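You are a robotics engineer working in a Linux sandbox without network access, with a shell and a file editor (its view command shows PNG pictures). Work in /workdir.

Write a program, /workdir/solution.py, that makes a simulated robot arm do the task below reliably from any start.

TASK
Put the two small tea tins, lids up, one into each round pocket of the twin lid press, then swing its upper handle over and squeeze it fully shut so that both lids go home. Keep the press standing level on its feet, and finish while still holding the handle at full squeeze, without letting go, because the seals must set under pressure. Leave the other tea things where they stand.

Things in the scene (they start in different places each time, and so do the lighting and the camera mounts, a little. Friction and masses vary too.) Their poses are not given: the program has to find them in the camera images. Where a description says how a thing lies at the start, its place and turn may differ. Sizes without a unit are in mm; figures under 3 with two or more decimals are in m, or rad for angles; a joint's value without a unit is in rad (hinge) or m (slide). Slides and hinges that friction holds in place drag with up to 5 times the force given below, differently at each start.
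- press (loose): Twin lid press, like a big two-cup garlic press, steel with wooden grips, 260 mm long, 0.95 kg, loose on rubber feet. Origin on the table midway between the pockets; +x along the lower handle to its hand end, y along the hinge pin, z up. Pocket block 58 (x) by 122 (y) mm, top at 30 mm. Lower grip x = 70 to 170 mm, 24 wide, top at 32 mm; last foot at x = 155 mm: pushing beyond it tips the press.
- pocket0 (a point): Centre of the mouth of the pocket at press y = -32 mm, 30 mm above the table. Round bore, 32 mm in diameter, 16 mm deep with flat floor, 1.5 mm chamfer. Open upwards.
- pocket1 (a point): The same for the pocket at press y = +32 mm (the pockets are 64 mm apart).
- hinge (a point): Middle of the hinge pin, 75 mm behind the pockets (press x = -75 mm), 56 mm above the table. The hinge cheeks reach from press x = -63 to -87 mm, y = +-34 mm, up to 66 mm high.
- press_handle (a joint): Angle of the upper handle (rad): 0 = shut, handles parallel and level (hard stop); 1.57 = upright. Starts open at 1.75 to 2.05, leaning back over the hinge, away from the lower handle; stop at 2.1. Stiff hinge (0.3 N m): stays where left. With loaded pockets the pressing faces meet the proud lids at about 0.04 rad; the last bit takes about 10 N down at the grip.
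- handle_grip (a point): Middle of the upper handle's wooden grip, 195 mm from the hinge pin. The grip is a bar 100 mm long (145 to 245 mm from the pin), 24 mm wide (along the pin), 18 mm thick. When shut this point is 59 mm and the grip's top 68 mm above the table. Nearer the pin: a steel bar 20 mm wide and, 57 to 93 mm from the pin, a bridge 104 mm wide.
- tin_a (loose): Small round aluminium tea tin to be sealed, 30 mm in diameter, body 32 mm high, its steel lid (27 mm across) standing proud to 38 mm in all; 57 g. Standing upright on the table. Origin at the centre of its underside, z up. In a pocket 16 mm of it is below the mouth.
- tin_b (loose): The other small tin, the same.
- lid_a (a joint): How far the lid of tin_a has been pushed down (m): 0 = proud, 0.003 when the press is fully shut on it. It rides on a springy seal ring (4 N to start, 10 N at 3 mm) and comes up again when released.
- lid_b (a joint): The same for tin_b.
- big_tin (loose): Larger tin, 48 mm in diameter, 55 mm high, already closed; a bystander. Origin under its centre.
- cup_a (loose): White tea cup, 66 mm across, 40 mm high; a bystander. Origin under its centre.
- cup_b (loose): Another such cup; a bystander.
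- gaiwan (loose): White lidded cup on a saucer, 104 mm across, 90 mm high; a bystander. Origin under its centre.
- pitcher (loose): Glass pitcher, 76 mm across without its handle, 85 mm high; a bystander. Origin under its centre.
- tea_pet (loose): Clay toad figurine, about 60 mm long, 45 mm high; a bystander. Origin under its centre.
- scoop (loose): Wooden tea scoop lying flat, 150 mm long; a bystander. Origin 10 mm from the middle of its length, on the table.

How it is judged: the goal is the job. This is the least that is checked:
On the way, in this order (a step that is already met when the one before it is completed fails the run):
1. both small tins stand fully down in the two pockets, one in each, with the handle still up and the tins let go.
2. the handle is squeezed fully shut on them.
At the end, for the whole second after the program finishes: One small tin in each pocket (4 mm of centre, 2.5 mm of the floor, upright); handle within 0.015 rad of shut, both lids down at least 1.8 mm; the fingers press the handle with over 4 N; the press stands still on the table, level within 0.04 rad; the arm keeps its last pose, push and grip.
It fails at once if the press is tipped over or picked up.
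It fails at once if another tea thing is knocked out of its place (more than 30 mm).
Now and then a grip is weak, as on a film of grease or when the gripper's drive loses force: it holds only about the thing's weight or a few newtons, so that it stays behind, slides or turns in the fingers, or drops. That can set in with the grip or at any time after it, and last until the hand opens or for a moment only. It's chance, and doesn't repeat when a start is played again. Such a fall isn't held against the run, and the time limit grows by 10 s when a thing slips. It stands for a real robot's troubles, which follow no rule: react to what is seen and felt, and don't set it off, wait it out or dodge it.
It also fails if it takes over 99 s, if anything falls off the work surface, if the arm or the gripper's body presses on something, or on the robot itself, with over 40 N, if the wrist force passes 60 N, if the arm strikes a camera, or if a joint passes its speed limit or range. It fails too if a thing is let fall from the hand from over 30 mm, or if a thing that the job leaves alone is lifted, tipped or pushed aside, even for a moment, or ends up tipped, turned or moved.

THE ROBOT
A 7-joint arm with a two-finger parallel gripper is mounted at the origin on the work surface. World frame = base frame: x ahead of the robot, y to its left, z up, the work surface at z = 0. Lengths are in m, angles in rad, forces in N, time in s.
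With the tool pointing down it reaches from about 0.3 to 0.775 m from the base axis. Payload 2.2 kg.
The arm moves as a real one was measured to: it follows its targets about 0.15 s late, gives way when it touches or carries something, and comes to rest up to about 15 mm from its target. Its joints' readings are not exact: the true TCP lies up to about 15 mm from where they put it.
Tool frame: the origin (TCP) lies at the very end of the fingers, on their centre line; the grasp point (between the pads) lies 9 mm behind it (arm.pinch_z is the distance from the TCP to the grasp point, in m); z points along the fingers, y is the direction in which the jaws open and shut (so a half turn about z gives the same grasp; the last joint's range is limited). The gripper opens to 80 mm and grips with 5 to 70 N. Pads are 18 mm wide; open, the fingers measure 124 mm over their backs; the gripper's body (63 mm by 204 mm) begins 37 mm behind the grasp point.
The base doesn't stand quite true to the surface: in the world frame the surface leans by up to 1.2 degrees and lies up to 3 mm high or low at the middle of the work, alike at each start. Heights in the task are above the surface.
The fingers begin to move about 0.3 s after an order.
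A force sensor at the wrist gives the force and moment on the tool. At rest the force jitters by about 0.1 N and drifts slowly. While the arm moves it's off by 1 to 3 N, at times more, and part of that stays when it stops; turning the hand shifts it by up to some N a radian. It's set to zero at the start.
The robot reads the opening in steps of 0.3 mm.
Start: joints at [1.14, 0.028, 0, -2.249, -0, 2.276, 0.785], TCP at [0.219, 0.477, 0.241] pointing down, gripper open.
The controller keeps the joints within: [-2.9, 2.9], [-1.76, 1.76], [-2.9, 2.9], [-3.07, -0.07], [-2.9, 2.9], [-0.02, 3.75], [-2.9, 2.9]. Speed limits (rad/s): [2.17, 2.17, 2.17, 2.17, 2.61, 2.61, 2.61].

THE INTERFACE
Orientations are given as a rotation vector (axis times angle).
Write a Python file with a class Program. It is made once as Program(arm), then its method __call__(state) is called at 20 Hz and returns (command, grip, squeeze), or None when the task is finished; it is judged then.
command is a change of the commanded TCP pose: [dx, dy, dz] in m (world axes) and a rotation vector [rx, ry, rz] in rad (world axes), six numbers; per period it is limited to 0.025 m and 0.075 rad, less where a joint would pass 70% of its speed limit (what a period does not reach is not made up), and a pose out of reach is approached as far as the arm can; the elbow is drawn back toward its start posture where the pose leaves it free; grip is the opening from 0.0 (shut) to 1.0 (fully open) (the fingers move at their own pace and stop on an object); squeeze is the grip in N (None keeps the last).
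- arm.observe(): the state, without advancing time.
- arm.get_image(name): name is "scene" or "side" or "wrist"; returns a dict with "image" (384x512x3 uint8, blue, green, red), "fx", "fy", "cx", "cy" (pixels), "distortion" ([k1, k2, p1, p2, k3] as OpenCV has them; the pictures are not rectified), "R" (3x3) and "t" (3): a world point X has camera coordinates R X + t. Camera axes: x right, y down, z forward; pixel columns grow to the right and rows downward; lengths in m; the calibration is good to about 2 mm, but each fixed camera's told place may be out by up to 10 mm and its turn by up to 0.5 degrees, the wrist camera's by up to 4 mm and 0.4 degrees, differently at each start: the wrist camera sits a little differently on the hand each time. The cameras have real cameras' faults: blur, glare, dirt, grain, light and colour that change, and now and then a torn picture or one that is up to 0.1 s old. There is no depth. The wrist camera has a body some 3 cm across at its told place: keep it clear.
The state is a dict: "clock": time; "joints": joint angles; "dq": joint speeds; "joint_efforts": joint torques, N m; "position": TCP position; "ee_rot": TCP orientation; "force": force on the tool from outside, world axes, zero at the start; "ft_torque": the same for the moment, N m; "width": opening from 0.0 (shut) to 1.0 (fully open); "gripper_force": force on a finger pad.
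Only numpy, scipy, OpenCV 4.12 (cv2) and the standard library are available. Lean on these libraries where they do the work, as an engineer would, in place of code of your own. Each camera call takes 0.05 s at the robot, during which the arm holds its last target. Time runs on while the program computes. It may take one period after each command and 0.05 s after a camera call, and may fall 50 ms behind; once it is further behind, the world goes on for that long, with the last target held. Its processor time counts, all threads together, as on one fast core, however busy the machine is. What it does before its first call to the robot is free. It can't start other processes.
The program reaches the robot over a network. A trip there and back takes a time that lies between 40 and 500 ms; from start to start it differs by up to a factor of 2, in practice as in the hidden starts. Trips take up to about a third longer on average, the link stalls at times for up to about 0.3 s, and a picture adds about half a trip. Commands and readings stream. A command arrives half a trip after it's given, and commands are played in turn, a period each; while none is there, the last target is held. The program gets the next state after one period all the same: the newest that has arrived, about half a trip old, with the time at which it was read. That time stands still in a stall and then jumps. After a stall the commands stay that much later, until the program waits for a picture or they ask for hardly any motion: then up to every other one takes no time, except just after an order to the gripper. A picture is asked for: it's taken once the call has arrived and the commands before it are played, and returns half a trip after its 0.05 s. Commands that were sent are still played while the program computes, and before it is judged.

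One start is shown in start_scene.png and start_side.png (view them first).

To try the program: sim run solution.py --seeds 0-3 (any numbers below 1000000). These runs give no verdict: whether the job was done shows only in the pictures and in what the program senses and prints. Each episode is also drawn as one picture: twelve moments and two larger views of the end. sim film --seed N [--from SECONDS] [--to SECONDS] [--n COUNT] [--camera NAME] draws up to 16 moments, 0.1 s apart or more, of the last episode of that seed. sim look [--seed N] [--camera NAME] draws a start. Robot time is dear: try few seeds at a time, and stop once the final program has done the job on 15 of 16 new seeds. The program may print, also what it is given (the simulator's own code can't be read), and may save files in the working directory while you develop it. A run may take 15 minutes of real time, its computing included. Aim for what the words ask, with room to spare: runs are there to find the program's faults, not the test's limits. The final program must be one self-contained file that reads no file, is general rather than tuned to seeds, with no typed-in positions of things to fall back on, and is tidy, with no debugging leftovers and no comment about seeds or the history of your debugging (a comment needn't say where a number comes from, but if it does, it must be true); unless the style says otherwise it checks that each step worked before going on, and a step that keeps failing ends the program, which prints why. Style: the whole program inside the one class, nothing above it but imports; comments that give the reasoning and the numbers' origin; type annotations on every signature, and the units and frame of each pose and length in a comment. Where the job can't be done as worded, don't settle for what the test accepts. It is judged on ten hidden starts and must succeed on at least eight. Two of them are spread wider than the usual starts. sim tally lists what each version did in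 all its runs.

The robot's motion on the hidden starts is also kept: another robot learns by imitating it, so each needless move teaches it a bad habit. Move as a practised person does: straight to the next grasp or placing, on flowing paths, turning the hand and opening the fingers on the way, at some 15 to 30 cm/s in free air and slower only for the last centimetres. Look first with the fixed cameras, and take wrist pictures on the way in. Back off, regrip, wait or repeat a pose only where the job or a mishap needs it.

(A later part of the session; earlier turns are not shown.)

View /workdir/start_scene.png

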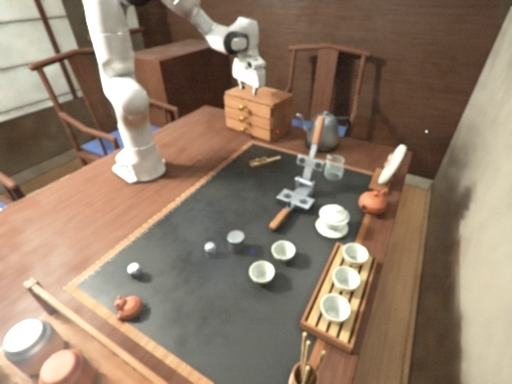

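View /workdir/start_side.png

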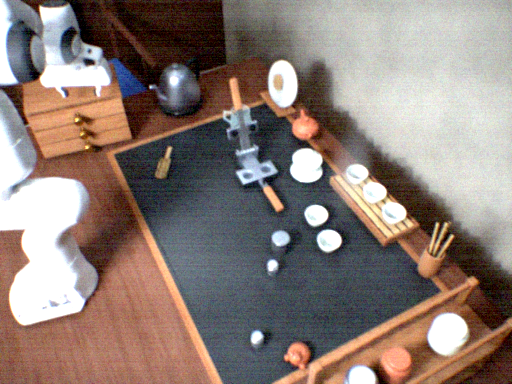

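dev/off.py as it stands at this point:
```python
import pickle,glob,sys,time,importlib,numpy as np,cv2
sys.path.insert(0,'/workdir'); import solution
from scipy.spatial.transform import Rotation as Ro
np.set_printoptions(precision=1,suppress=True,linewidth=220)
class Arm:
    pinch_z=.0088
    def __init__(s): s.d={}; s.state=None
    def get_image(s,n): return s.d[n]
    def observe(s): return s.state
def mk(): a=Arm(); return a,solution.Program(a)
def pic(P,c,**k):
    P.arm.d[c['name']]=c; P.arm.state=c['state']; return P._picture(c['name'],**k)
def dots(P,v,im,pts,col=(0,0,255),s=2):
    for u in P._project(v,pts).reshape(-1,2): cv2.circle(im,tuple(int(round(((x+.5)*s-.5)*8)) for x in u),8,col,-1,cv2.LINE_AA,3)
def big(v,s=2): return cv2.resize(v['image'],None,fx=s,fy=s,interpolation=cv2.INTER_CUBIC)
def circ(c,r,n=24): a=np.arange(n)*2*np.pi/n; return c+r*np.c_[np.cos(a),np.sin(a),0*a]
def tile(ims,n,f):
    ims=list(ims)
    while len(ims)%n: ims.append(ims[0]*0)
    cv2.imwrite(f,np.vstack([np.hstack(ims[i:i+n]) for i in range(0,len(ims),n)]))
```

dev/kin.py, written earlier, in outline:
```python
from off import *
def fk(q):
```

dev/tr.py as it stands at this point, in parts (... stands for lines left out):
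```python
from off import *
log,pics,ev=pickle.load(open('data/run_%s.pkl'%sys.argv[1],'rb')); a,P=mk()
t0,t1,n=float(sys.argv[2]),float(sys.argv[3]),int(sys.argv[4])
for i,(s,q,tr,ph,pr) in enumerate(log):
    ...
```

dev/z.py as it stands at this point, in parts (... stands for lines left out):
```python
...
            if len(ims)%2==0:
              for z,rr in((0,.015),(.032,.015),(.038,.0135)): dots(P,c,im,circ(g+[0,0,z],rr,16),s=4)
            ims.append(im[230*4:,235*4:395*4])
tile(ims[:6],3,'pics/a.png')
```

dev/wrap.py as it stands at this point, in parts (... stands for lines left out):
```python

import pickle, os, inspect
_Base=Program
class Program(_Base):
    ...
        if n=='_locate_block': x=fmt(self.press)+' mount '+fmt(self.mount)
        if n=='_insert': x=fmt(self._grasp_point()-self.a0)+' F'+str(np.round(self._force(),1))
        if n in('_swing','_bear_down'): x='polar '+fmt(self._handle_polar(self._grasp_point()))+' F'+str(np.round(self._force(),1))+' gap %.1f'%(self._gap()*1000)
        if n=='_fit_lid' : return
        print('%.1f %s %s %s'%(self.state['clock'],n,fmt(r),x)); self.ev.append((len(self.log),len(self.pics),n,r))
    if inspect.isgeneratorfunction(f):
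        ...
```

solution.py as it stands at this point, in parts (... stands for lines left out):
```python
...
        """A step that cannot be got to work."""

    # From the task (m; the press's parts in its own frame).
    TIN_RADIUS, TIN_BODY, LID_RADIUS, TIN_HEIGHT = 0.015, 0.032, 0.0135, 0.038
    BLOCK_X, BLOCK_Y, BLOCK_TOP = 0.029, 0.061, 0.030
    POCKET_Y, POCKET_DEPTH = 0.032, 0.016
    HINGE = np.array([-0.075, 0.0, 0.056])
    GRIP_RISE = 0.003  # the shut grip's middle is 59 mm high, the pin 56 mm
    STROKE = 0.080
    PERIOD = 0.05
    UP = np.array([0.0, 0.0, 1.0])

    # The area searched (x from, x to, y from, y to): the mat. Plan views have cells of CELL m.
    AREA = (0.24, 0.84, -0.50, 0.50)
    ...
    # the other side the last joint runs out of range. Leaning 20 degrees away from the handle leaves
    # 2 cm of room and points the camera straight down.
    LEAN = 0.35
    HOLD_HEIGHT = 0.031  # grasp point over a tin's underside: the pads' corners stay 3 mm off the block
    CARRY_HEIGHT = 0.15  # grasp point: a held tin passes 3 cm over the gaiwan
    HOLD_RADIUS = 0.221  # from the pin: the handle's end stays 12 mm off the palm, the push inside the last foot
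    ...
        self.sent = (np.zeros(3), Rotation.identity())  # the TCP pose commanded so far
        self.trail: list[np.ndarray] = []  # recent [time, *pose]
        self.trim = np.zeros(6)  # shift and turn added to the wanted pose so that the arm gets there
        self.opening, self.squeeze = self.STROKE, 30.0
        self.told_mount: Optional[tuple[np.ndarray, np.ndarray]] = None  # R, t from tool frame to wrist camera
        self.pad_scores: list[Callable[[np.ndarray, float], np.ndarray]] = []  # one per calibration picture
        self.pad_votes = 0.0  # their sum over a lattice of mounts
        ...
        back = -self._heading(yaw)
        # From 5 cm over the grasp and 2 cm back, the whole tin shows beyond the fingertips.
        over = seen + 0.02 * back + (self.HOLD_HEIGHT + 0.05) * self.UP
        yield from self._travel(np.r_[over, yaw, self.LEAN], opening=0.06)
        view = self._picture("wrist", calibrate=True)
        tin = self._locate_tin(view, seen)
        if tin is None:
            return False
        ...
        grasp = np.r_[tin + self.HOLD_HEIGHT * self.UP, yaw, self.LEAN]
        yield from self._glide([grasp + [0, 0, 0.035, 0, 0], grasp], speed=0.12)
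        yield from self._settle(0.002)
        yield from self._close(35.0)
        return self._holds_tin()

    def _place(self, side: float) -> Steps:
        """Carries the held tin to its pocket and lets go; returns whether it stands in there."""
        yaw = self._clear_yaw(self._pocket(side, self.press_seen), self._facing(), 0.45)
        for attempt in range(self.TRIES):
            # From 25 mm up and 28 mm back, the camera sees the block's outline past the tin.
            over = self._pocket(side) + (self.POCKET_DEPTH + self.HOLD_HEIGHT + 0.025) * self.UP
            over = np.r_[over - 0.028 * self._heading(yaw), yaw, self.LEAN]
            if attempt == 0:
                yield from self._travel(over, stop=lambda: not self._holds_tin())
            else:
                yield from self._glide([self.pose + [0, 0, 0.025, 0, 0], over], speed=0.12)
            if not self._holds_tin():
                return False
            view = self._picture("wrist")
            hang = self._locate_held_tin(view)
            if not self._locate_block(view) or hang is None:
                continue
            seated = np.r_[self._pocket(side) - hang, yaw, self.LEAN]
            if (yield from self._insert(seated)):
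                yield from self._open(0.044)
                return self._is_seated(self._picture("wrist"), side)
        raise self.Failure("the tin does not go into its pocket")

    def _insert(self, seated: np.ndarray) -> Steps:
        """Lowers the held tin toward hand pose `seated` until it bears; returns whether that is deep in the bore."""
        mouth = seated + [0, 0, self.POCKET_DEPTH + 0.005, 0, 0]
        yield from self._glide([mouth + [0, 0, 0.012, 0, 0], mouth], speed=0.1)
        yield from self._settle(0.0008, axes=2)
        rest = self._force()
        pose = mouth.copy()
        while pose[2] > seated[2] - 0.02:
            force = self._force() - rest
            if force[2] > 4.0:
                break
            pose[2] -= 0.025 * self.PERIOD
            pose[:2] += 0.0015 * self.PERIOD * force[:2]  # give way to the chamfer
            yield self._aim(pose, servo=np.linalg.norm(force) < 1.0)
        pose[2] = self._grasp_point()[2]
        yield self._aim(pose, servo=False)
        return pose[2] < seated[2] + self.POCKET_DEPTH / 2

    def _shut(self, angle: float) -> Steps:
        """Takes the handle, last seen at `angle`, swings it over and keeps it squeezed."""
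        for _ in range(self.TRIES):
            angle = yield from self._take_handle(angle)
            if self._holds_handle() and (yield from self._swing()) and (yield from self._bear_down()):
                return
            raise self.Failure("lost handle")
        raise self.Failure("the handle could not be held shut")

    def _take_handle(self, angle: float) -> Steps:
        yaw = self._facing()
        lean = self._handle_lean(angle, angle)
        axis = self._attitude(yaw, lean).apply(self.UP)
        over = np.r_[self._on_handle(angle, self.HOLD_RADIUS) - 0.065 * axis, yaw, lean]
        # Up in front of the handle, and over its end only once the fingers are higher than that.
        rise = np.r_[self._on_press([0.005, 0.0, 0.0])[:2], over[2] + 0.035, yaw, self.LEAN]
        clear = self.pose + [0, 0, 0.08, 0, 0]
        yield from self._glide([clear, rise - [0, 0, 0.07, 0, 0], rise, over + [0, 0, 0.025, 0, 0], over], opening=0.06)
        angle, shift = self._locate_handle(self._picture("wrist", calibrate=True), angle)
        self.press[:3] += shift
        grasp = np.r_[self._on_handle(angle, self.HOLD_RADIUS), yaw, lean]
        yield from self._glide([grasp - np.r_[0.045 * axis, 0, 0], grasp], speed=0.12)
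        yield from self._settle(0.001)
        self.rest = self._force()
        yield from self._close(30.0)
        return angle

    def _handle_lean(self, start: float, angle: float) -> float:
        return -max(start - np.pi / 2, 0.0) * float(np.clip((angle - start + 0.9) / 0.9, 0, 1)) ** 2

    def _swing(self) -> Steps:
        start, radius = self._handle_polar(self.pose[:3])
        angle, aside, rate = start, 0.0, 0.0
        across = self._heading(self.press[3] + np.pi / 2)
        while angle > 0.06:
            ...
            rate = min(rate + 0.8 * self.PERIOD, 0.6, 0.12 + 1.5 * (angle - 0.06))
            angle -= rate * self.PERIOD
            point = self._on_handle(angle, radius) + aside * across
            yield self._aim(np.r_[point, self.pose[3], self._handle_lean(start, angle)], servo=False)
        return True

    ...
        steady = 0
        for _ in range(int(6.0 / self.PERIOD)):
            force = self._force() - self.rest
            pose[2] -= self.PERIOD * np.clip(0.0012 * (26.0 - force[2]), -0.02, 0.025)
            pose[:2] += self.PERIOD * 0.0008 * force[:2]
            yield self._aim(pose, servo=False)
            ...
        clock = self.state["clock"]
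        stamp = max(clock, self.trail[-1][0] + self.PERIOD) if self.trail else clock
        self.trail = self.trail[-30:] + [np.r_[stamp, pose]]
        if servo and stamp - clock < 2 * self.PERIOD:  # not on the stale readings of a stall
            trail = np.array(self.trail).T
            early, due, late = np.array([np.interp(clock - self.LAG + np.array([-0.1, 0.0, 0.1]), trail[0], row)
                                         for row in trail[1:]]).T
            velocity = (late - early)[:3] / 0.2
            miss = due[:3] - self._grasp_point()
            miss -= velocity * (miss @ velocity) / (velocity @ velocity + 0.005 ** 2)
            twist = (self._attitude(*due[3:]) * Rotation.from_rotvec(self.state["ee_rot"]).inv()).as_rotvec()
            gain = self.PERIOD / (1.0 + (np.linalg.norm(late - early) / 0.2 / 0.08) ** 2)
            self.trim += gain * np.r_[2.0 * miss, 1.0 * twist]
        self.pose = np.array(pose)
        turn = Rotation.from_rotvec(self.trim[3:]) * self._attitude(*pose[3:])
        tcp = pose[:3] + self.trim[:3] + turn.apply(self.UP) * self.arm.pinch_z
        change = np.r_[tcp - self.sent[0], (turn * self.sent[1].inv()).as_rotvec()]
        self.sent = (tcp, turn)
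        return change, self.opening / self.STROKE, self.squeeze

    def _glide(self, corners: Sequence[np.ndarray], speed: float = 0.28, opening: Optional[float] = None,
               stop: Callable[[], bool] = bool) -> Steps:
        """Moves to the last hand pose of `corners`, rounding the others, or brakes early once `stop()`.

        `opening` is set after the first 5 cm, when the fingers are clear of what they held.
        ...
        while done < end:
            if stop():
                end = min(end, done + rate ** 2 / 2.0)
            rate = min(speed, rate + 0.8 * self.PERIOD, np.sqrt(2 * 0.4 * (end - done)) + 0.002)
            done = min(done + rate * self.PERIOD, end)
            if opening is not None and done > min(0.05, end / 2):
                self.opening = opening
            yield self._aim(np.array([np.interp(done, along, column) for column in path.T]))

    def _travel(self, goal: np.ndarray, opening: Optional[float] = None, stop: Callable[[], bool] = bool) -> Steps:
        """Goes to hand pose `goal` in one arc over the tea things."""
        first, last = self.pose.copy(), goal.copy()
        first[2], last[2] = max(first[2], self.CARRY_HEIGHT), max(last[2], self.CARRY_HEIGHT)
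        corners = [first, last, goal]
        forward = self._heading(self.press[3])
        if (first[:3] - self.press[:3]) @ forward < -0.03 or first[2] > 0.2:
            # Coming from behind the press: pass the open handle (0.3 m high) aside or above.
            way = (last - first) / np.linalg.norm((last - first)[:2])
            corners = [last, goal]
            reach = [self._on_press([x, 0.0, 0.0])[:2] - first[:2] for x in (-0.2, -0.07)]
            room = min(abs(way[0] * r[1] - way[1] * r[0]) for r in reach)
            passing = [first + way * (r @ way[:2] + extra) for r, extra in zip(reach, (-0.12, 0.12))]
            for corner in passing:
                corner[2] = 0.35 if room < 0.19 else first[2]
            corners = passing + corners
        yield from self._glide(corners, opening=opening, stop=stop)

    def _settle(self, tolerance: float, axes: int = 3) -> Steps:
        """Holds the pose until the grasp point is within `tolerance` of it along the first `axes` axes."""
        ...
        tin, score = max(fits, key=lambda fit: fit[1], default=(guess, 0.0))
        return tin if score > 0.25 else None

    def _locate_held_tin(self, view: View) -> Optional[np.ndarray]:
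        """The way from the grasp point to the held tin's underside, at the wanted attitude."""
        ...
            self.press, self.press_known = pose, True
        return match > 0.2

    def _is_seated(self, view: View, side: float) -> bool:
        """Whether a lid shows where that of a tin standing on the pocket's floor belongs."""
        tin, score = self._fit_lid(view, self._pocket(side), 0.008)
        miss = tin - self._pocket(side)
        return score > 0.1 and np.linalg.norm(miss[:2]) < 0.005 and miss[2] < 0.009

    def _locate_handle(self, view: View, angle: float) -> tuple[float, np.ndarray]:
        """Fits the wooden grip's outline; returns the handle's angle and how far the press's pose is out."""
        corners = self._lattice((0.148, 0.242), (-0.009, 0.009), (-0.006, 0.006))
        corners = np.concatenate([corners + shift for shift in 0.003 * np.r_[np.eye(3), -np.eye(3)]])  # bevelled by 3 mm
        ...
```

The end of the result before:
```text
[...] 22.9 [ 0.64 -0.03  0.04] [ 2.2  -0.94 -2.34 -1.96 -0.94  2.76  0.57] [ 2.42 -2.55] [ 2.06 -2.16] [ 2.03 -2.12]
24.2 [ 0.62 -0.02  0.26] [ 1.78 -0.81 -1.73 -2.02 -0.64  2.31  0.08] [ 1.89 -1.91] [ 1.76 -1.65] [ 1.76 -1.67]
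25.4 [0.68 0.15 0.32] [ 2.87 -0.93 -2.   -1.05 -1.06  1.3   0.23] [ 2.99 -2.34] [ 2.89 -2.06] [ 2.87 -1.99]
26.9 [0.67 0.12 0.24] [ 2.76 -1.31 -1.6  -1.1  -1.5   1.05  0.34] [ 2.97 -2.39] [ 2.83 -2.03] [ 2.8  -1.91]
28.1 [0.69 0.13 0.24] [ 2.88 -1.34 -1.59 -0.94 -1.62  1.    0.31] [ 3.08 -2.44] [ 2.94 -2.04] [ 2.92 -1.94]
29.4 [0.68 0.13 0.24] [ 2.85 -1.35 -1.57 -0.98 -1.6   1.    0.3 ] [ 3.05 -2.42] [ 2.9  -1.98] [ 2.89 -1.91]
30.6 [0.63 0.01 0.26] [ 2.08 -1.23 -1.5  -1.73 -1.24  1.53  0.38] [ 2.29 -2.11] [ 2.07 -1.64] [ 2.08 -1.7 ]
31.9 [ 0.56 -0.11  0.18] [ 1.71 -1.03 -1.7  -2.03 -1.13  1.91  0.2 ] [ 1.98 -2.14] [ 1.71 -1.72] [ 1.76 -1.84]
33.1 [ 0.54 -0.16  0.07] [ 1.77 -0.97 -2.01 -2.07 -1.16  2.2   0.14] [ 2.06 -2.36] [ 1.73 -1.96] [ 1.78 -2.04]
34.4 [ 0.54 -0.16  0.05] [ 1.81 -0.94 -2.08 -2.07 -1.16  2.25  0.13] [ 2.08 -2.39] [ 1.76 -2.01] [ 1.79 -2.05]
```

```bash
cd /workdir; cat > dev/ed.py <<'E'
import re
class Ed:
    def __init__(s): s.t=open('/workdir/solution.py').read()
    def r(s,a,b):
        assert s.t.count(a)==1,(s.t.count(a),a); s.t=s.t.replace(a,b)
    def fn(s,name,new):
        m=re.search(r'(    @staticmethod\n)?    def %s\(.*?(?=\n    def |\n    @|\n    # ---|\Z)'%name,s.t,re.S); assert m,name
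        s.t=s.t[:m.start()]+(new.strip('\n')+'\n' if new else '')+s.t[m.end()+(0 if new else 1):]
    def save(s): open('/workdir/solution.py','w').write(s.t)
E
cat > dev/e1.py <<'E'
from ed import Ed
e=Ed()
e.r("TIN_RADIUS, TIN_BODY, LID_RADIUS, TIN_HEIGHT = 0.015, 0.032, 0.0135, 0.038","TIN_RADIUS, TIN_BODY, TIN_HEIGHT = 0.015, 0.032, 0.038")
e.r("    STROKE = 0.080\n","""    STROKE = 0.080
    # Measured in wrist pictures: the 27 mm lid has twelve sides, hence the mean radius, and bears a round boss.
    LID_RADIUS, BOSS_RADIUS = 0.0132, 0.010
""")
e.r("HOLD_HEIGHT = 0.031 ","HOLD_HEIGHT = 0.030 ")
e.r("        self.opening, self.squeeze = self.STROKE, 30.0\n","""        self.hang = np.zeros(3)  # from the grasp point to a held tin's underside, tool frame
        self.opening, self.squeeze = self.STROKE, 30.0
""")
e.r('''opening=0.06)
        view = self._picture("wrist", calibrate=True)''','''opening=0.06)
        yield from self._settle(0.012)
        view = self._picture("wrist", calibrate=True)''')
e.r("self._close(35.0)","self._close(45.0)")
e.fn('_place','''
    def _place(self, side: float) -> Steps:
        """Carries the held tin to its pocket and lets go; returns whether it stands in there."""
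        yaw = self._clear_yaw(self._pocket(side, self.press_seen), self._facing(), 0.45)
        for attempt in range(self.TRIES):
            # From 30 mm up and 20 mm back, the camera sees the block's outline past the tin.
            over = self._pocket(side) + (self.POCKET_DEPTH + self.HOLD_HEIGHT + 0.03) * self.UP
            over = np.r_[over - 0.02 * self._heading(yaw), yaw, self.LEAN]
            if attempt == 0:
                yield from self._travel(over, stop=lambda: not self._holds_tin())
            else:
                yield from self._glide([self.pose + [0, 0, 0.025, 0, 0], over], speed=0.12)
            yield from self._settle(0.008)
            if not self._holds_tin():
                return False
            view = self._picture("wrist")
            held = self._locate_held_tin(view)
            if not self._locate_block(view) or held is None:
                continue
            self.hang, tilt = held
            lean = self.LEAN + np.clip(-tilt, -0.06, 0.35)
            seated = np.r_[self._pocket(side) - self._attitude(yaw, lean).apply(self.hang), yaw, lean]
            inside = yield from self._insert(seated)
            self.hang = np.zeros(3)
            if inside:
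                yield from self._open(0.044)
                return self._is_seated(self._picture("wrist"), side)
        raise self.Failure("the tin does not go into its pocket")
''')
e.fn('_insert','''
    def _insert(self, seated: np.ndarray) -> Steps:
        """Lowers the held tin toward hand pose `seated` until it bears; returns whether that is deep in the bore.

        The arm's joints stick at each stop, so the tin is lined up in one unbroken, slow descent.
        """
        pose = seated + [0, 0, self.POCKET_DEPTH + 0.018, 0, 0]
        yield from self._glide([pose + [0, 0, 0.008, 0, 0], pose], speed=0.1, end_speed=0.025)
        rest = self._force()
        while pose[2] > seated[2] - 0.02:
            height = self._grasp_point()[2] - seated[2] - self.POCKET_DEPTH  # of the tin over the mouth
            if height > 0.004:
                rest += 0.3 * (self._force() - rest)
            force = self._force() - rest
            if force[2] > 5.0:
                break
            astray = np.linalg.norm(self.miss[:2]) > 0.001 and 0.0 < height < 0.012
            pose[2] -= (0.01 if astray else 0.025) * self.PERIOD
            pose[:2] += 0.002 * self.PERIOD * force[:2] * (height < 0.0)  # give way to the chamfer
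            yield self._aim(pose, servo=height > -0.002 and np.linalg.norm(force) < 1.0)
        pose[2] = self._grasp_point()[2]
        yield self._aim(pose, servo=False)
        return pose[2] < seated[2] + 0.007
''')
e.fn('_take_handle','''
    def _take_handle(self, angle: float) -> Steps:
        yaw, lean = self._facing(), self._handle_lean(angle)
        over = np.r_[self._on_handle(angle, self.HOLD_RADIUS + 0.03) + 0.035 * self.UP, yaw, lean]
        # Up in front of the handle, and over its end only once the fingers are higher than that.
        rise = np.r_[self._on_press([0.0, 0.0, 0.0])[:2], 0.345, yaw, max(lean, 0.2)]
        clear = self.pose + [0, 0, 0.1, 0, 0]
        yield from self._glide([clear, rise, np.r_[over[:2], 0.345, yaw, lean], over], opening=0.06)
        yield from self._settle(0.008)
        angle, shift = self._locate_handle(self._picture("wrist", calibrate=True), angle)
        self.press[:3] += shift
        grasp = np.r_[self._on_handle(angle, self.HOLD_RADIUS), yaw, lean]
        yield from self._glide([grasp + [0, 0, 0.035, 0, 0], grasp], speed=0.12)
        yield from self._settle(0.002)
        self.rest = self._force()
        yield from self._close(30.0)
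        return angle
''')
e.fn('_handle_lean','''
    def _handle_lean(self, angle: float) -> float:
        """Upright, or leaning just enough to keep the wrist (0.2 m up the tool) within 0.73 m of the base's axis."""
        leans = np.arange(0.0, 0.61, 0.05)
        wrists = self._on_handle(angle, self.HOLD_RADIUS + 0.03) + 0.2 * np.sin(leans)[:, None] * self._heading(self.press[3])
        return float(leans[np.maximum(np.hypot(wrists[:, 0], wrists[:, 1]), 0.73).argmin()])
''')
e.r("angle, aside, rate = start, 0.0, 0.0","angle, aside, rate, lean = start, 0.0, 0.0, self.pose[4]")
e.r("self._handle_lean(start, angle)]","lean * angle / start]")
e.r("np.clip(0.0012 * (26.0 - force[2]), -0.02, 0.025)","np.clip(0.002 * (27.0 - force[2]), -0.02, 0.035)")
e.r('''        if servo and stamp - clock''','''        if not servo:
            self.trim[:3] += self.NUDGE * self.miss
            self.miss = np.zeros(3)
        elif stamp - clock''')
e.r('''            miss = due[:3] - self._grasp_point()
''','''            wanted, turn = self._attitude(*due[3:]), Rotation.from_rotvec(self.state["ee_rot"])
            miss = due[:3] + wanted.apply(self.hang) - self._grasp_point() - turn.apply(self.hang)
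''')
e.r('''            twist = (self._attitude(*due[3:]) * Rotation.from_rotvec(self.state["ee_rot"]).inv()).as_rotvec()
            gain = self.PERIOD / (1.0 + (np.linalg.norm(late - early) / 0.2 / 0.08) ** 2)
            self.trim += gain * np.r_[2.0 * miss, 1.0 * twist]
''','''            calm = 1.0 / (1.0 + (np.linalg.norm(late - early) / 0.2 / 0.08) ** 2)
            self.miss = calm * miss
            self.trim += self.PERIOD * np.r_[2.0 * self.miss, 1.0 * calm * (wanted * turn.inv()).as_rotvec()]
''')
e.r("tcp = pose[:3] + self.trim[:3] +","tcp = pose[:3] + self.trim[:3] + self.NUDGE * self.miss +")
e.r("    TRIES = 4\n","    NUDGE = 0.6  # share of the position error added at once, to break the joints' stiction\n    TRIES = 4\n")
e.r("        self.hang = np.zeros(3)  # from","        self.miss = np.zeros(3)  # the position error now\n        self.hang = np.zeros(3)  # from")
e.r("stop: Callable[[], bool] = bool) -> Steps:\n        \"\"\"Moves","stop: Callable[[], bool] = bool, end_speed: float = 0.002) -> Steps:\n        \"\"\"Moves")
e.r("np.sqrt(2 * 0.4 * (end - done)) + 0.002","np.sqrt(2 * 0.4 * (end - done) + end_speed ** 2)")
e.fn('_travel','''
    def _travel(self, goal: np.ndarray, opening: Optional[float] = None, stop: Callable[[], bool] = bool) -> Steps:
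        """Goes to hand pose `goal` in one arc over the tea things."""
        first, last = self.pose.copy(), goal.copy()
        first[2], last[2] = max(first[2], self.CARRY_HEIGHT), max(last[2], self.CARRY_HEIGHT)
        corners = [first, last, goal]
        if self.pose[2] > 0.22 and self._in_press(self.pose[:3])[0] < 0.0:
            # From behind the press the way leads over the open handle (0.3 m high), on a circle round the
            # base: a straight line passes so close to it that the shoulder flips and joint 1 runs out of range.
            start, end = np.arctan2(first[1], first[0]), np.arctan2(goal[1], goal[0])
            hinge = self._on_press(self.HINGE)
            past = np.arctan2(hinge[1], hinge[0]) - 0.15
            corners = [np.r_[self.RR * self._heading(bearing)[:2], height, first[3:] + share * (goal - first)[3:]]
                       for bearing, height, share in ((start - 0.15, 0.35, 0.1), (past, 0.35, 0.5))]
            last[:2] *= max(1.0, self.RL / np.linalg.norm(last[:2]))
            corners += [last + [0, 0, 0.03, 0, 0], goal]
        yield from self._glide(corners, opening=opening, stop=stop)
''')
e.r("    TRIES = 4\n","    TRIES = 4\n    RR, RL = 0.6, 0.0\n")
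e.fn('_locate_held_tin','''
    def _fit_boss(self, view: View, lid: np.ndarray, axes: np.ndarray, tilts: Sequence[float]) -> tuple[np.ndarray, float, float]:
        """Fits a tin close to the camera, where its lid is grey and its thin circles show.

        `lid` is a guess at the lid's middle. The columns of `axes` are the camera's side, the jaws' axis and
        the tin's axis; the tin may be turned about the second by one of `tilts`.
        Returns the lid's middle, the turn, and how clear the boss is.
        """
        # The direction of the local edge, whatever its sign or strength, as a vector of twice its angle.
        along, down = (cv2.Sobel(view["grey"], -1, *order) / 8 for order in ((1, 0), (0, 1)))
        edges = np.dstack([along ** 2 - down ** 2, 2 * along * down]) / (np.hypot(along, down)[..., None] + 6) ** 2
        edges = cv2.GaussianBlur(edges, (0, 0), 0.8)
        turns = np.arange(-24, 24) * np.pi / 24
        circle = np.c_[np.cos(turns), np.sin(turns), 0 * turns]

        def arc(guesses: np.ndarray, part: np.ndarray, radius: float, drop: float) -> np.ndarray:
            frames = axes @ Rotation.from_euler("y", guesses[:, 3:]).as_matrix()
            outward = np.einsum("mij,nj->mni", frames, part)
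            points = (guesses[:, :3] - drop * frames[:, :, 2])[:, None] + radius * outward
            pixels = self._project(view, points)
            normal = self._project(view, points + 0.001 * outward) - pixels
            twice = 2 * np.arctan2(normal[..., 1], normal[..., 0])
            seen = self._read(edges, pixels)
            return (seen[..., 0] * np.cos(twice) + seen[..., 1] * np.sin(twice)).mean(1)

        def top(guesses: np.ndarray) -> np.ndarray:
            return arc(guesses, circle, self.BOSS_RADIUS, 0.0) + 0.4 * arc(guesses, circle[np.abs(turns) > 1.2], self.LID_RADIUS, 0.0)

        def foot(guesses: np.ndarray) -> np.ndarray:
            return arc(guesses, circle[np.abs(turns + self.FOOT) < 1.1], self.TIN_RADIUS, self.TIN_HEIGHT - 0.001)

        sight = (lid - view["eye"]) / np.linalg.norm(lid - view["eye"])
        basis = np.c_[[axes[:, 0], axes[:, 1], 4 * sight], np.zeros(3)]
        steps = self._lattice(np.arange(-14, 15), np.arange(-6, 7), np.arange(-3, 5)) * 0.0005
        guesses = np.r_[lid, 0.0] + steps @ basis
        fit, clear = self._climb(top, guesses[top(guesses).argmax()], basis, (0.0002, 0.0001))
        guesses = np.c_[np.tile(fit[:3], (len(tilts), 1)), tilts]
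        self.foot = foot(guesses)
        return fit[:3], float(tilts[np.argmax(foot(guesses) - 0.4 * np.abs(tilts))]), clear

    def _locate_held_tin(self, view: View) -> Optional[tuple[np.ndarray, float]]:
        """The held tin's underside from the grasp point (tool frame), and how far it has turned about the jaws' axis."""
        grasp = view["tcp"] - view["tool_R"][:, 2] * self.arm.pinch_z
        axes = view["tool_R"] @ self._attitude(0.0, self.LEAN).inv().as_matrix()
        guess = grasp + (self.TIN_HEIGHT - self.HOLD_HEIGHT) * axes[:, 2]
        lid, tilt, clear = self._fit_boss(view, guess, axes, np.arange(-0.3, 0.301, 0.005))
        underside = lid - self.TIN_HEIGHT * axes @ [np.sin(tilt), 0.0, np.cos(tilt)]
        self.clear = clear
        return (view["tool_R"].T @ (underside - grasp), -tilt) if clear > 0.15 else None
''')
e.r("    TRIES = 4\n","    TRIES = 4\n    FOOT = -0.45\n")
e.fn('_is_seated','''
    def _is_seated(self, view: View, side: float) -> bool:
        """Whether a lid shows where that of a tin standing on the pocket's floor belongs."""
        lid = self._pocket(side) + self.TIN_HEIGHT * self.UP
        found, _, clear = self._fit_boss(view, lid, Rotation.from_euler("z", self.pose[3]).as_matrix(), [0.0])
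        self.clear, self.found = clear, Rotation.from_euler("z", -self.press[3]).apply(found - lid)
        return clear > 0.15 and np.linalg.norm((found - lid)[:2]) < 0.005 and (found - lid)[2] < 0.007
''')
e.save()
E
(cd dev; python3 e1.py)
sed -i "s/        if n=='_fit_lid' : return/        if n=='_is_seated': x=fmt(self.found)+fmt(self.clear)\n        if n=='_locate_held_tin': x=fmt(self.clear)+(fmt(self._attitude(0.,self.LEAN).apply(r[0])) if r else '')/; s/^import pickle, os, inspect/import pickle, os, inspect\nnp.set_printoptions(suppress=True)/" dev/wrap.py
cat > dev/t2.py <<'E'
from off import *
a,P=mk(); ims=[]
for r in sys.argv[1:]:
    log,pics,ev=pickle.load(open('data/run_%s.pkl'%r,'rb'))
    for i,n,name,x in ev:
        if name in('_locate_held_tin','_is_seated'):
            c=pics[n-1]; c['grey']=cv2.GaussianBlur(c['image'].astype('f'),(0,0),.7).mean(2); t=time.process_time()
            h=P._locate_held_tin(c); print(r,name,'%.2f'%P.clear,h and (P._attitude(0,.35).apply(h[0])*1000,'%.3f'%h[1]),'%.2f'%P.foot.max(),'%.3f'%(time.process_time()-t))
            if h and name!='_is_seated':
                im=big(c,3); g=c['tcp']-c['tool_R'][:,2]*.0088; ax=c['tool_R']@P._attitude(0,.35).inv().as_matrix()@Ro.from_euler('y',-h[1]).as_matrix()
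                for z,rr in((.001,.015),(.038,.010),(.038,.0132)): dots(P,c,im,g+c['tool_R']@h[0]+circ(np.array([0,0,z]),rr,20)@ax.T,s=3)
                ims.append(im[230*3:,235*3:395*3])
tile(ims,4,'pics/a.png')
E
python3 dev/t2.py 8191 8189 8190
cat > dev/paths.py <<'E'
from kin import *
def trial(rng,k,**kw):
    a,P=mk()
    for n,v in kw.items(): setattr(P,n,v)
    press=np.array([rng.uniform(.42,.68),rng.uniform(-.07,.26),0,np.radians(rng.uniform(-135,-42))])
    tins=sorted([np.array([rng.uniform(.31,.66),rng.uniform(-.44,-.17),0]) for _ in range(2)],key=lambda t:np.linalg.norm(t-press[:3])); ang=rng.uniform(1.75,2.05)
    P.press=press.copy(); P.press_seen=press.copy()
    if np.linalg.norm(P._on_handle(ang,.195)[:2])>.79: return None
    P._picture=lambda *a,**k:None; P._survey=lambda:(tins,ang); P._locate_tin=lambda v,g:g
    P._clear_yaw=lambda t,w,l: w+np.clip(rng.normal()*.3*l,-l,l)*(rng.random()<.5)*(1 if l<1 else .8)
    P._locate_held_tin=lambda v:(P._attitude(0,.35).inv().apply([0,0,-.03]),0.); P._locate_block=lambda v:True; P._is_seated=lambda *a:True
    P._locate_handle=lambda v,a,*r:(a,np.zeros(3)); P._holds_tin=P._holds_handle=lambda:True
    def nop(*a,**k): yield P._aim(P.pose)
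    P._close=P._open=P._bear_down=nop
    def ins(s): yield from P._glide([s],speed=.05); return True
    P._insert=ins
    q=Q0.copy(); p,R,_,_=fk(q); Q=[]; t=0; hist=[(p,R)]*5; dmin=1; low=1
    H=np.array([P._on_handle(ang,r) for r in np.linspace(.15,.245,6)]); B=np.array([P._on_press(P._handle_points(ang,np.array([r,y,-.008]))) for r in(.057,.075,.093) for y in(-.05,-.025,0,.025,.05)])
    while 1:
        st=dict(clock=t,position=hist[-5][0],ee_rot=Ro.from_matrix(hist[-5][1]).as_rotvec(),force=np.zeros(3),width=.3,joints=q,gripper_force=0)
        g=P.steps; names=[]
        while g is not None and g.gi_frame is not None: names.append(g.gi_code.co_name); g=g.gi_yieldfrom
        import io,contextlib
        with contextlib.redirect_stdout(io.StringIO()): r=P(st)
        if r is None or '_swing' in names and P._handle_polar(P.pose[:3])[0]<.15: break
        p=p+r[0][:3]; R=Ro.from_rotvec(r[0][3:]).as_matrix()@R; q=step(q,p,R,k); Q.append(q); hist.append((p,R)); t+=.05
        if '_swing' not in names and (('_take_handle' not in names) or not hasattr(P,'seenh')):
            L=(np.r_[H,B]-p)@R
            d=min(np.linalg.norm(np.maximum(np.abs(L-c)-h,0),axis=1).min() for c,h in(([0,0,-.023],[.01,.05,.023]),([0,0,-.1],[.032,.102,.054]),([.075,-.019,-.092],[.015]*3)))-.01
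            if '_take_handle' in names and '_settle' in names: P.seenh=1
            if d<dmin: dmin,where=d,names[2:4]
    Q=np.array(Q); v=(np.abs(np.diff(Q,axis=0))/.05/VM)
    return dict(flip=Q[:,2].min(),lim=np.minimum(Q-LO,HI-Q).min(),j4=Q[:,3].max(),v=v.max(),vj=np.unravel_index(v.argmax(),v.shape),d=dmin,where=where,press=press,tins=tins,T=t)
if __name__=='__main__':
  kw=eval(sys.argv[1]); bad=0;n=0
  for s in range(int(sys.argv[2])):
    r=trial(np.random.default_rng(s),kw.get('k',.002),**kw)
    if r:
        n+=1
        if r['flip']<-1.4 or r['lim']<.15 or r['v']>.6 or r['d']<.012 or r['j4']>-.75: print(s,{k:(round(float(v),3) if np.isscalar(v) else v) for k,v in r.items()})
  print(kw,n)
E
cd dev; export OMP_NUM_THREADS=1 OPENBLAS_NUM_THREADS=1; (python3 paths.py "dict(RR=.6)" 40 > /tmp/1 & python3 paths.py "dict(RR=.55)" 40 >/tmp/2 &  python3 paths.py "dict(RR=.6,RL=.5)" 40 > /tmp/3; wait); sed 's/np.int64//g; s/array//g' /tmp/1 /tmp/2 /tmp/3
```

View /workdir/pics/a.png

```text
8191 _locate_held_tin 0.50 (array([  2.8,  -1.3, -30.7]), '0.010') 0.35 0.043
8191 _is_seated 0.20 (array([  2.4,   2.1, -24.5]), '-0.165') 0.37 0.039
8191 _locate_held_tin 0.57 (array([  1.8,  -0.9, -30.7]), '-0.000') 0.45 0.040
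8191 _is_seated 0.18 (array([ -0.1,   2.2, -23. ]), '-0.260') 0.34 0.039
8189 _locate_held_tin 0.75 (array([ -0.1,  -0.1, -27.8]), '-0.015') 0.37 0.041
8189 _is_seated 0.25 (array([ -4.9,  -0.1, -26.7]), '-0.050') 0.38 0.039
8189 _locate_held_tin 0.58 (array([  0.4,   0.1, -26. ]), '-0.015') 0.33 0.040
8189 _is_seated 0.57 (array([ -0.4,   0.5, -26.3]), '-0.030') 0.31 0.041
8190 _locate_held_tin 0.63 (array([ -1.7,   0.1, -28.5]), '-0.030') 0.30 0.040
8190 _is_seated 0.28 (array([ 11.3,   4.5, -21.5]), '0.050') 0.24 0.042
8190 _locate_held_tin 0.64 (array([ -0.4,   0.1, -27.8]), '-0.030') 0.43 0.041
8190 _locate_held_tin 0.63 (array([ -1.6,   0.2, -27.4]), '-0.065') 0.29 0.042
8190 _is_seated 0.65 (array([ -3.6,   0.8, -28.3]), '-0.100') 0.42 0.039
0 {'flip': -0.706, 'lim': -0.339, 'j4': -1.287, 'v': 1.277, 'vj': ((261), (4)), 'd': 0.022, 'where': ['_take_handle', '_settle'], 'press': ([ 0.59,  0.02,  0.  , -2.29]), 'tins': [([ 0.63, -0.28,  0.  ]), ([ 0.32, -0.22,  0.  ])], 'T': 22.85}
1 {'flip': -0.797, 'lim': 0.593, 'j4': -1.214, 'v': 0.602, 'vj': ((357), (3)), 'd': 0.021, 'where': ['_place', 'ins'], 'press': ([ 0.55,  0.24,  0.  , -2.12]), 'tins': [([ 0.46, -0.22,  0.  ]), ([ 0.64, -0.36,  0.  ])], 'T': 22.95}
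7 {'flip': -0.907, 'lim': -0.431, 'j4': 0.361, 'v': 8.832, 'vj': ((270), (3)), 'd': 0.022, 'where': ['_take_handle', '_settle'], 'press': ([ 0.58,  0.23,  0.  , -1.1 ]), 'tins': [([ 0.39, -0.36,  0.  ]), ([ 0.62, -0.44,  0.  ])], 'T': 24.55}
11 {'flip': -0.995, 'lim': -1.015, 'j4': 0.945, 'v': 14.001, 'vj': ((241), (3)), 'd': 0.017, 'where': ['_place', 'ins'], 'press': ([ 0.45,  0.09,  0.  , -1.38]), 'tins': [([ 0.32, -0.4 ,  0.  ]), ([ 0.63, -0.42,  0.  ])], 'T': 23.25}
12 {'flip': -1.102, 'lim': 0.217, 'j4': -1.617, 'v': 0.649, 'vj': ((68), (6)), 'd': 0.014, 'where': ['_place', 'ins'], 'press': ([ 0.49,  0.24,  0.  , -2.05]), 'tins': [([ 0.39, -0.26,  0.  ]), ([ 0.37, -0.35,  0.  ])], 'T': 23.75}
15 {'flip': -1.066, 'lim': 0.496, 'j4': -1.239, 'v': 0.602, 'vj': ((70), (6)), 'd': 0.021, 'where': ['_place', 'ins'], 'press': ([ 0.6,  0.2,  0. , -1.8]), 'tins': [([ 0.36, -0.25,  0.  ]), ([ 0.33, -0.29,  0.  ])], 'T': 22.75}
16 {'flip': -0.912, 'lim': 0.299, 'j4': -1.326, 'v': 0.662, 'vj': ((238), (6)), 'd': 0.022, 'where': ['_take_handle', '_settle'], 'press': ([ 0.57,  0.07,  0.  , -2.2 ]), 'tins': [([ 0.43, -0.27,  0.  ]), ([ 0.32, -0.2 ,  0.  ])], 'T': 21.65}
21 {'flip': -0.673, 'lim': 0.453, 'j4': -0.61, 'v': 0.57, 'vj': ((77), (3)), 'd': 0.016, 'where': ['_place', 'ins'], 'press': ([ 0.62,  0.13,  0.  , -1.2 ]), 'tins': [([ 0.65, -0.33,  0.  ]), ([ 0.34, -0.27,  0.  ])], 'T': 23.15}
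28 {'flip': -0.745, 'lim': 0.034, 'j4': -1.264, 'v': 0.388, 'vj': ((309), (3)), 'd': 0.022, 'where': ['_take_handle', '_settle'], 'press': ([ 0.64,  0.22,  0.  , -1.11]), 'tins': [([ 0.43, -0.2 ,  0.  ]), ([ 0.32, -0.43,  0.  ])], 'T': 24.3}
30 {'flip': -0.73, 'lim': 0.374, 'j4': -1.311, 'v': 0.62, 'vj': ((313), (4)), 'd': 0.016, 'where': ['_place', 'ins'], 'press': ([ 0.48,  0.07,  0.  , -2.21]), 'tins': [([ 0.52, -0.23,  0.  ]), ([ 0.61, -0.35,  0.  ])], 'T': 21.35}
33 {'flip': -0.713, 'lim': -0.001, 'j4': -1.908, 'v': 0.355, 'vj': ((43), (6)), 'd': 0.022, 'where': ['_take_handle', '_settle'], 'press': ([ 0.54,  0.12,  0.  , -0.88]), 'tins': [([ 0.44, -0.24,  0.  ]), ([ 0.4 , -0.28,  0.  ])], 'T': 22.1}
34 {'flip': -0.607, 'lim': 0.311, 'j4': -1.764, 'v': 0.653, 'vj': ((329), (4)), 'd': 0.022, 'where': ['_take_handle', '_settle'], 'press': ([ 0.42,  0.22,  0.  , -1.96]), 'tins': [([ 0.59, -0.2 ,  0.  ]), ([ 0.54, -0.31,  0.  ])], 'T': 22.8}
37 {'flip': -0.747, 'lim': 0.695, 'j4': -1.184, 'v': 0.607, 'vj': ((344), (3)), 'd': 0.013, 'where': ['_place', 'ins'], 'press': ([ 0.6 ,  0.15,  0.  , -2.24]), 'tins': [([ 0.47, -0.18,  0.  ]), ([ 0.56, -0.35,  0.  ])], 'T': 22.1}
{'RR': 0.6} 40
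0 {'flip': -0.853, 'lim': -0.405, 'j4': -1.288, 'v': 1.341, 'vj': ((192), (4)), 'd': 0.022, 'where': ['_take_handle', '_settle'], 'press': ([ 0.59,  0.02,  0.  , -2.29]), 'tins': [([ 0.63, -0.28,  0.  ]), ([ 0.32, -0.22,  0.  ])], 'T': 22.75}
1 {'flip': -0.982, 'lim': 0.596, 'j4': -1.211, 'v': 0.603, 'vj': ((353), (3)), 'd': 0.021, 'where': ['_place', 'ins'], 'press': ([ 0.55,  0.24,  0.  , -2.12]), 'tins': [([ 0.46, -0.22,  0.  ]), ([ 0.64, -0.36,  0.  ])], 'T': 22.75}
7 {'flip': -1.137, 'lim': -0.907, 'j4': 0.837, 'v': 14.399, 'vj': ((251), (3)), 'd': 0.022, 'where': ['_take_handle', '_settle'], 'press': ([ 0.58,  0.23,  0.  , -1.1 ]), 'tins': [([ 0.39, -0.36,  0.  ]), ([ 0.62, -0.44,  0.  ])], 'T': 24.35}
11 {'flip': -1.298, 'lim': -1.003, 'j4': 0.933, 'v': 15.306, 'vj': ((234), (3)), 'd': 0.017, 'where': ['_place', 'ins'], 'press': ([ 0.45,  0.09,  0.  , -1.38]), 'tins': [([ 0.32, -0.4 ,  0.  ]), ([ 0.63, -0.42,  0.  ])], 'T': 23.05}
12 {'flip': -2.76, 'lim': -0.205, 'j4': -1.601, 'v': 2.201, 'vj': ((64), (2)), 'd': 0.014, 'where': ['_place', 'ins'], 'press': ([ 0.49,  0.24,  0.  , -2.05]), 'tins': [([ 0.39, -0.26,  0.  ]), ([ 0.37, -0.35,  0.  ])], 'T': 23.55}
15 {'flip': -1.507, 'lim': 0.497, 'j4': -1.236, 'v': 1.714, 'vj': ((66), (1)), 'd': 0.021, 'where': ['_place', 'ins'], 'press': ([ 0.6,  0.2,  0. , -1.8]), 'tins': [([ 0.36, -0.25,  0.  ]), ([ 0.33, -0.29,  0.  ])], 'T': 22.55}
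16 {'flip': -1.104, 'lim': 0.294, 'j4': -1.322, 'v': 0.721, 'vj': ((235), (6)), 'd': 0.022, 'where': ['_take_handle', '_settle'], 'press': ([ 0.57,  0.07,  0.  , -2.2 ]), 'tins': [([ 0.43, -0.27,  0.  ]), ([ 0.32, -0.2 ,  0.  ])], 'T': 21.5}
21 {'flip': -0.761, 'lim': 0.442, 'j4': -0.601, 'v': 0.607, 'vj': ((75), (3)), 'd': 0.016, 'where': ['_place', 'ins'], 'press': ([ 0.62,  0.13,  0.  , -1.2 ]), 'tins': [([ 0.65, -0.33,  0.  ]), ([ 0.34, -0.27,  0.  ])], 'T': 23.05}
23 {'flip': -1.284, 'lim': 0.563, 'j4': -1.207, 'v': 0.825, 'vj': ((66), (1)), 'd': 0.016, 'where': ['_place', 'ins'], 'press': ([ 0.6 ,  0.14,  0.  , -2.15]), 'tins': [([ 0.35, -0.26,  0.  ]), ([ 0.61, -0.39,  0.  ])], 'T': 22.4}
25 {'flip': -1.045, 'lim': 0.107, 'j4': -1.708, 'v': 0.562, 'vj': ((320), (4)), 'd': 0.022, 'where': ['_take_handle', '_settle'], 'press': ([ 0.46, -0.07,  0.  , -2.  ]), 'tins': [([ 0.38, -0.17,  0.  ]), ([ 0.44, -0.44,  0.  ])], 'T': 22.1}
27 {'flip': -1.16, 'lim': 0.565, 'j4': -1.24, 'v': 0.865, 'vj': ((63), (4)), 'd': 0.017, 'where': ['_place', 'ins'], 'press': ([ 0.6 ,  0.03,  0.  , -2.16]), 'tins': [([ 0.42, -0.19,  0.  ]), ([ 0.59, -0.44,  0.  ])], 'T': 21.05}
28 {'flip': -0.924, 'lim': 0.001, 'j4': -1.261, 'v': 0.433, 'vj': ((60), (6)), 'd': 0.022, 'where': ['_take_handle', '_settle'], 'press': ([ 0.64,  0.22,  0.  , -1.11]), 'tins': [([ 0.43, -0.2 ,  0.  ]), ([ 0.32, -0.43,  0.  ])], 'T': 24.1}
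29 {'flip': -1.242, 'lim': 0.286, 'j4': -1.785, 'v': 0.643, 'vj': ((68), (6)), 'd': 0.022, 'where': ['_take_handle', '_settle'], 'press': ([ 0.43,  0.1 ,  0.  , -1.51]), 'tins': [([ 0.32, -0.33,  0.  ]), ([ 0.4 , -0.41,  0.  ])], 'T': 22.5}
30 {'flip': -0.888, 'lim': 0.374, 'j4': -1.307, 'v': 0.66, 'vj': ((311), (4)), 'd': 0.016, 'where': ['_place', 'ins'], 'press': ([ 0.48,  0.07,  0.  , -2.21]), 'tins': [([ 0.52, -0.23,  0.  ]), ([ 0.61, -0.35,  0.  ])], 'T': 21.2}
31 {'flip': -0.96, 'lim': 0.136, 'j4': -1.371, 'v': 0.491, 'vj': ((53), (6)), 'd': 0.018, 'where': ['_place', 'ins'], 'press': ([ 0.65, -0.05,  0.  , -1.26]), 'tins': [([ 0.48, -0.26,  0.  ]), ([ 0.32, -0.43,  0.  ])], 'T': 22.25}
33 {'flip': -0.889, 'lim': -0.042, 'j4': -1.904, 'v': 0.397, 'vj': ((60), (6)), 'd': 0.022, 'where': ['_take_handle', '_settle'], 'press': ([ 0.54,  0.12,  0.  , -0.88]), 'tins': [([ 0.44, -0.24,  0.  ]), ([ 0.4 , -0.28,  0.  ])], 'T': 21.95}
34 {'flip': -0.741, 'lim': 0.311, 'j4': -1.764, 'v': 0.687, 'vj': ((327), (4)), 'd': 0.022, 'where': ['_take_handle', '_settle'], 'press': ([ 0.42,  0.22,  0.  , -1.96]), 'tins': [([ 0.59, -0.2 ,  0.  ]), ([ 0.54, -0.31,  0.  ])], 'T': 22.65}
35 {'flip': -1.18, 'lim': 0.146, 'j4': -1.154, 'v': 0.529, 'vj': ((70), (6)), 'd': 0.022, 'where': ['_take_handle', '_settle'], 'press': ([ 0.51,  0.08,  0.  , -0.84]), 'tins': [([ 0.31, -0.32,  0.  ]), ([ 0.64, -0.41,  0.  ])], 'T': 24.15}
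37 {'flip': -0.924, 'lim': 0.7, 'j4': -1.182, 'v': 0.608, 'vj': ((341), (3)), 'd': 0.013, 'where': ['_place', 'ins'], 'press': ([ 0.6 ,  0.15,  0.  , -2.24]), 'tins': [([ 0.47, -0.18,  0.  ]), ([ 0.56, -0.35,  0.  ])], 'T': 21.95}
39 {'flip': -1.151, 'lim': 0.561, 'j4': -1.564, 'v': 0.611, 'vj': ((64), (6)), 'd': 0.019, 'where': ['_place', 'ins'], 'press': ([ 0.55,  0.11,  0.  , -2.14]), 'tins': [([ 0.42, -0.28,  0.  ]), ([ 0.59, -0.4 ,  0.  ])], 'T': 22.6}
{'RR': 0.55} 40
0 {'flip': -0.706, 'lim': -0.339, 'j4': -1.287, 'v': 1.277, 'vj': ((261), (4)), 'd': 0.022, 'where': ['_take_handle', '_settle'], 'press': ([ 0.59,  0.02,  0.  , -2.29]), 'tins': [([ 0.63, -0.28,  0.  ]), ([ 0.32, -0.22,  0.  ])], 'T': 22.85}
1 {'flip': -0.797, 'lim': 0.593, 'j4': -1.214, 'v': 0.602, 'vj': ((357), (3)), 'd': 0.021, 'where': ['_place', 'ins'], 'press': ([ 0.55,  0.24,  0.  , -2.12]), 'tins': [([ 0.46, -0.22,  0.  ]), ([ 0.64, -0.36,  0.  ])], 'T': 22.95}
7 {'flip': -0.907, 'lim': -0.431, 'j4': 0.361, 'v': 8.832, 'vj': ((270), (3)), 'd': 0.022, 'where': ['_take_handle', '_settle'], 'press': ([ 0.58,  0.23,  0.  , -1.1 ]), 'tins': [([ 0.39, -0.36,  0.  ]), ([ 0.62, -0.44,  0.  ])], 'T': 24.55}
11 {'flip': -0.995, 'lim': -1.015, 'j4': 0.945, 'v': 14.001, 'vj': ((241), (3)), 'd': 0.017, 'where': ['_place', 'ins'], 'press': ([ 0.45,  0.09,  0.  , -1.38]), 'tins': [([ 0.32, -0.4 ,  0.  ]), ([ 0.63, -0.42,  0.  ])], 'T': 23.25}
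16 {'flip': -0.912, 'lim': 0.299, 'j4': -1.326, 'v': 0.662, 'vj': ((238), (6)), 'd': 0.022, 'where': ['_take_handle', '_settle'], 'press': ([ 0.57,  0.07,  0.  , -2.2 ]), 'tins': [([ 0.43, -0.27,  0.  ]), ([ 0.32, -0.2 ,  0.  ])], 'T': 21.65}
21 {'flip': -0.673, 'lim': 0.453, 'j4': -0.61, 'v': 0.57, 'vj': ((77), (3)), 'd': 0.016, 'where': ['_place', 'ins'], 'press': ([ 0.62,  0.13,  0.  , -1.2 ]), 'tins': [([ 0.65, -0.33,  0.  ]), ([ 0.34, -0.27,  0.  ])], 'T': 23.15}
28 {'flip': -0.731, 'lim': 0.036, 'j4': -1.264, 'v': 0.388, 'vj': ((309), (3)), 'd': 0.022, 'where': ['_take_handle', '_settle'], 'press': ([ 0.64,  0.22,  0.  , -1.11]), 'tins': [([ 0.43, -0.2 ,  0.  ]), ([ 0.32, -0.43,  0.  ])], 'T': 24.3}
30 {'flip': -0.73, 'lim': 0.374, 'j4': -1.311, 'v': 0.62, 'vj': ((313), (4)), 'd': 0.016, 'where': ['_place', 'ins'], 'press': ([ 0.48,  0.07,  0.  , -2.21]), 'tins': [([ 0.52, -0.23,  0.  ]), ([ 0.61, -0.35,  0.  ])], 'T': 21.35}
33 {'flip': -0.713, 'lim': -0.001, 'j4': -1.908, 'v': 0.355, 'vj': ((43), (6)), 'd': 0.022, 'where': ['_take_handle', '_settle'], 'press': ([ 0.54,  0.12,  0.  , -0.88]), 'tins': [([ 0.44, -0.24,  0.  ]), ([ 0.4 , -0.28,  0.  ])], 'T': 22.1}
34 {'flip': -0.607, 'lim': 0.311, 'j4': -1.764, 'v': 0.653, 'vj': ((329), (4)), 'd': 0.022, 'where': ['_take_handle', '_settle'], 'press': ([ 0.42,  0.22,  0.  , -1.96]), 'tins': [([ 0.59, -0.2 ,  0.  ]), ([ 0.54, -0.31,  0.  ])], 'T': 22.8}
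37 {'flip': -0.747, 'lim': 0.695, 'j4': -1.184, 'v': 0.607, 'vj': ((344), (3)), 'd': 0.013, 'where': ['_place', 'ins'], 'press': ([ 0.6 ,  0.15,  0.  , -2.24]), 'tins': [([ 0.47, -0.18,  0.  ]), ([ 0.56, -0.35,  0.  ])], 'T': 22.1}
{'RR': 0.6, 'RL': 0.5} 40
```

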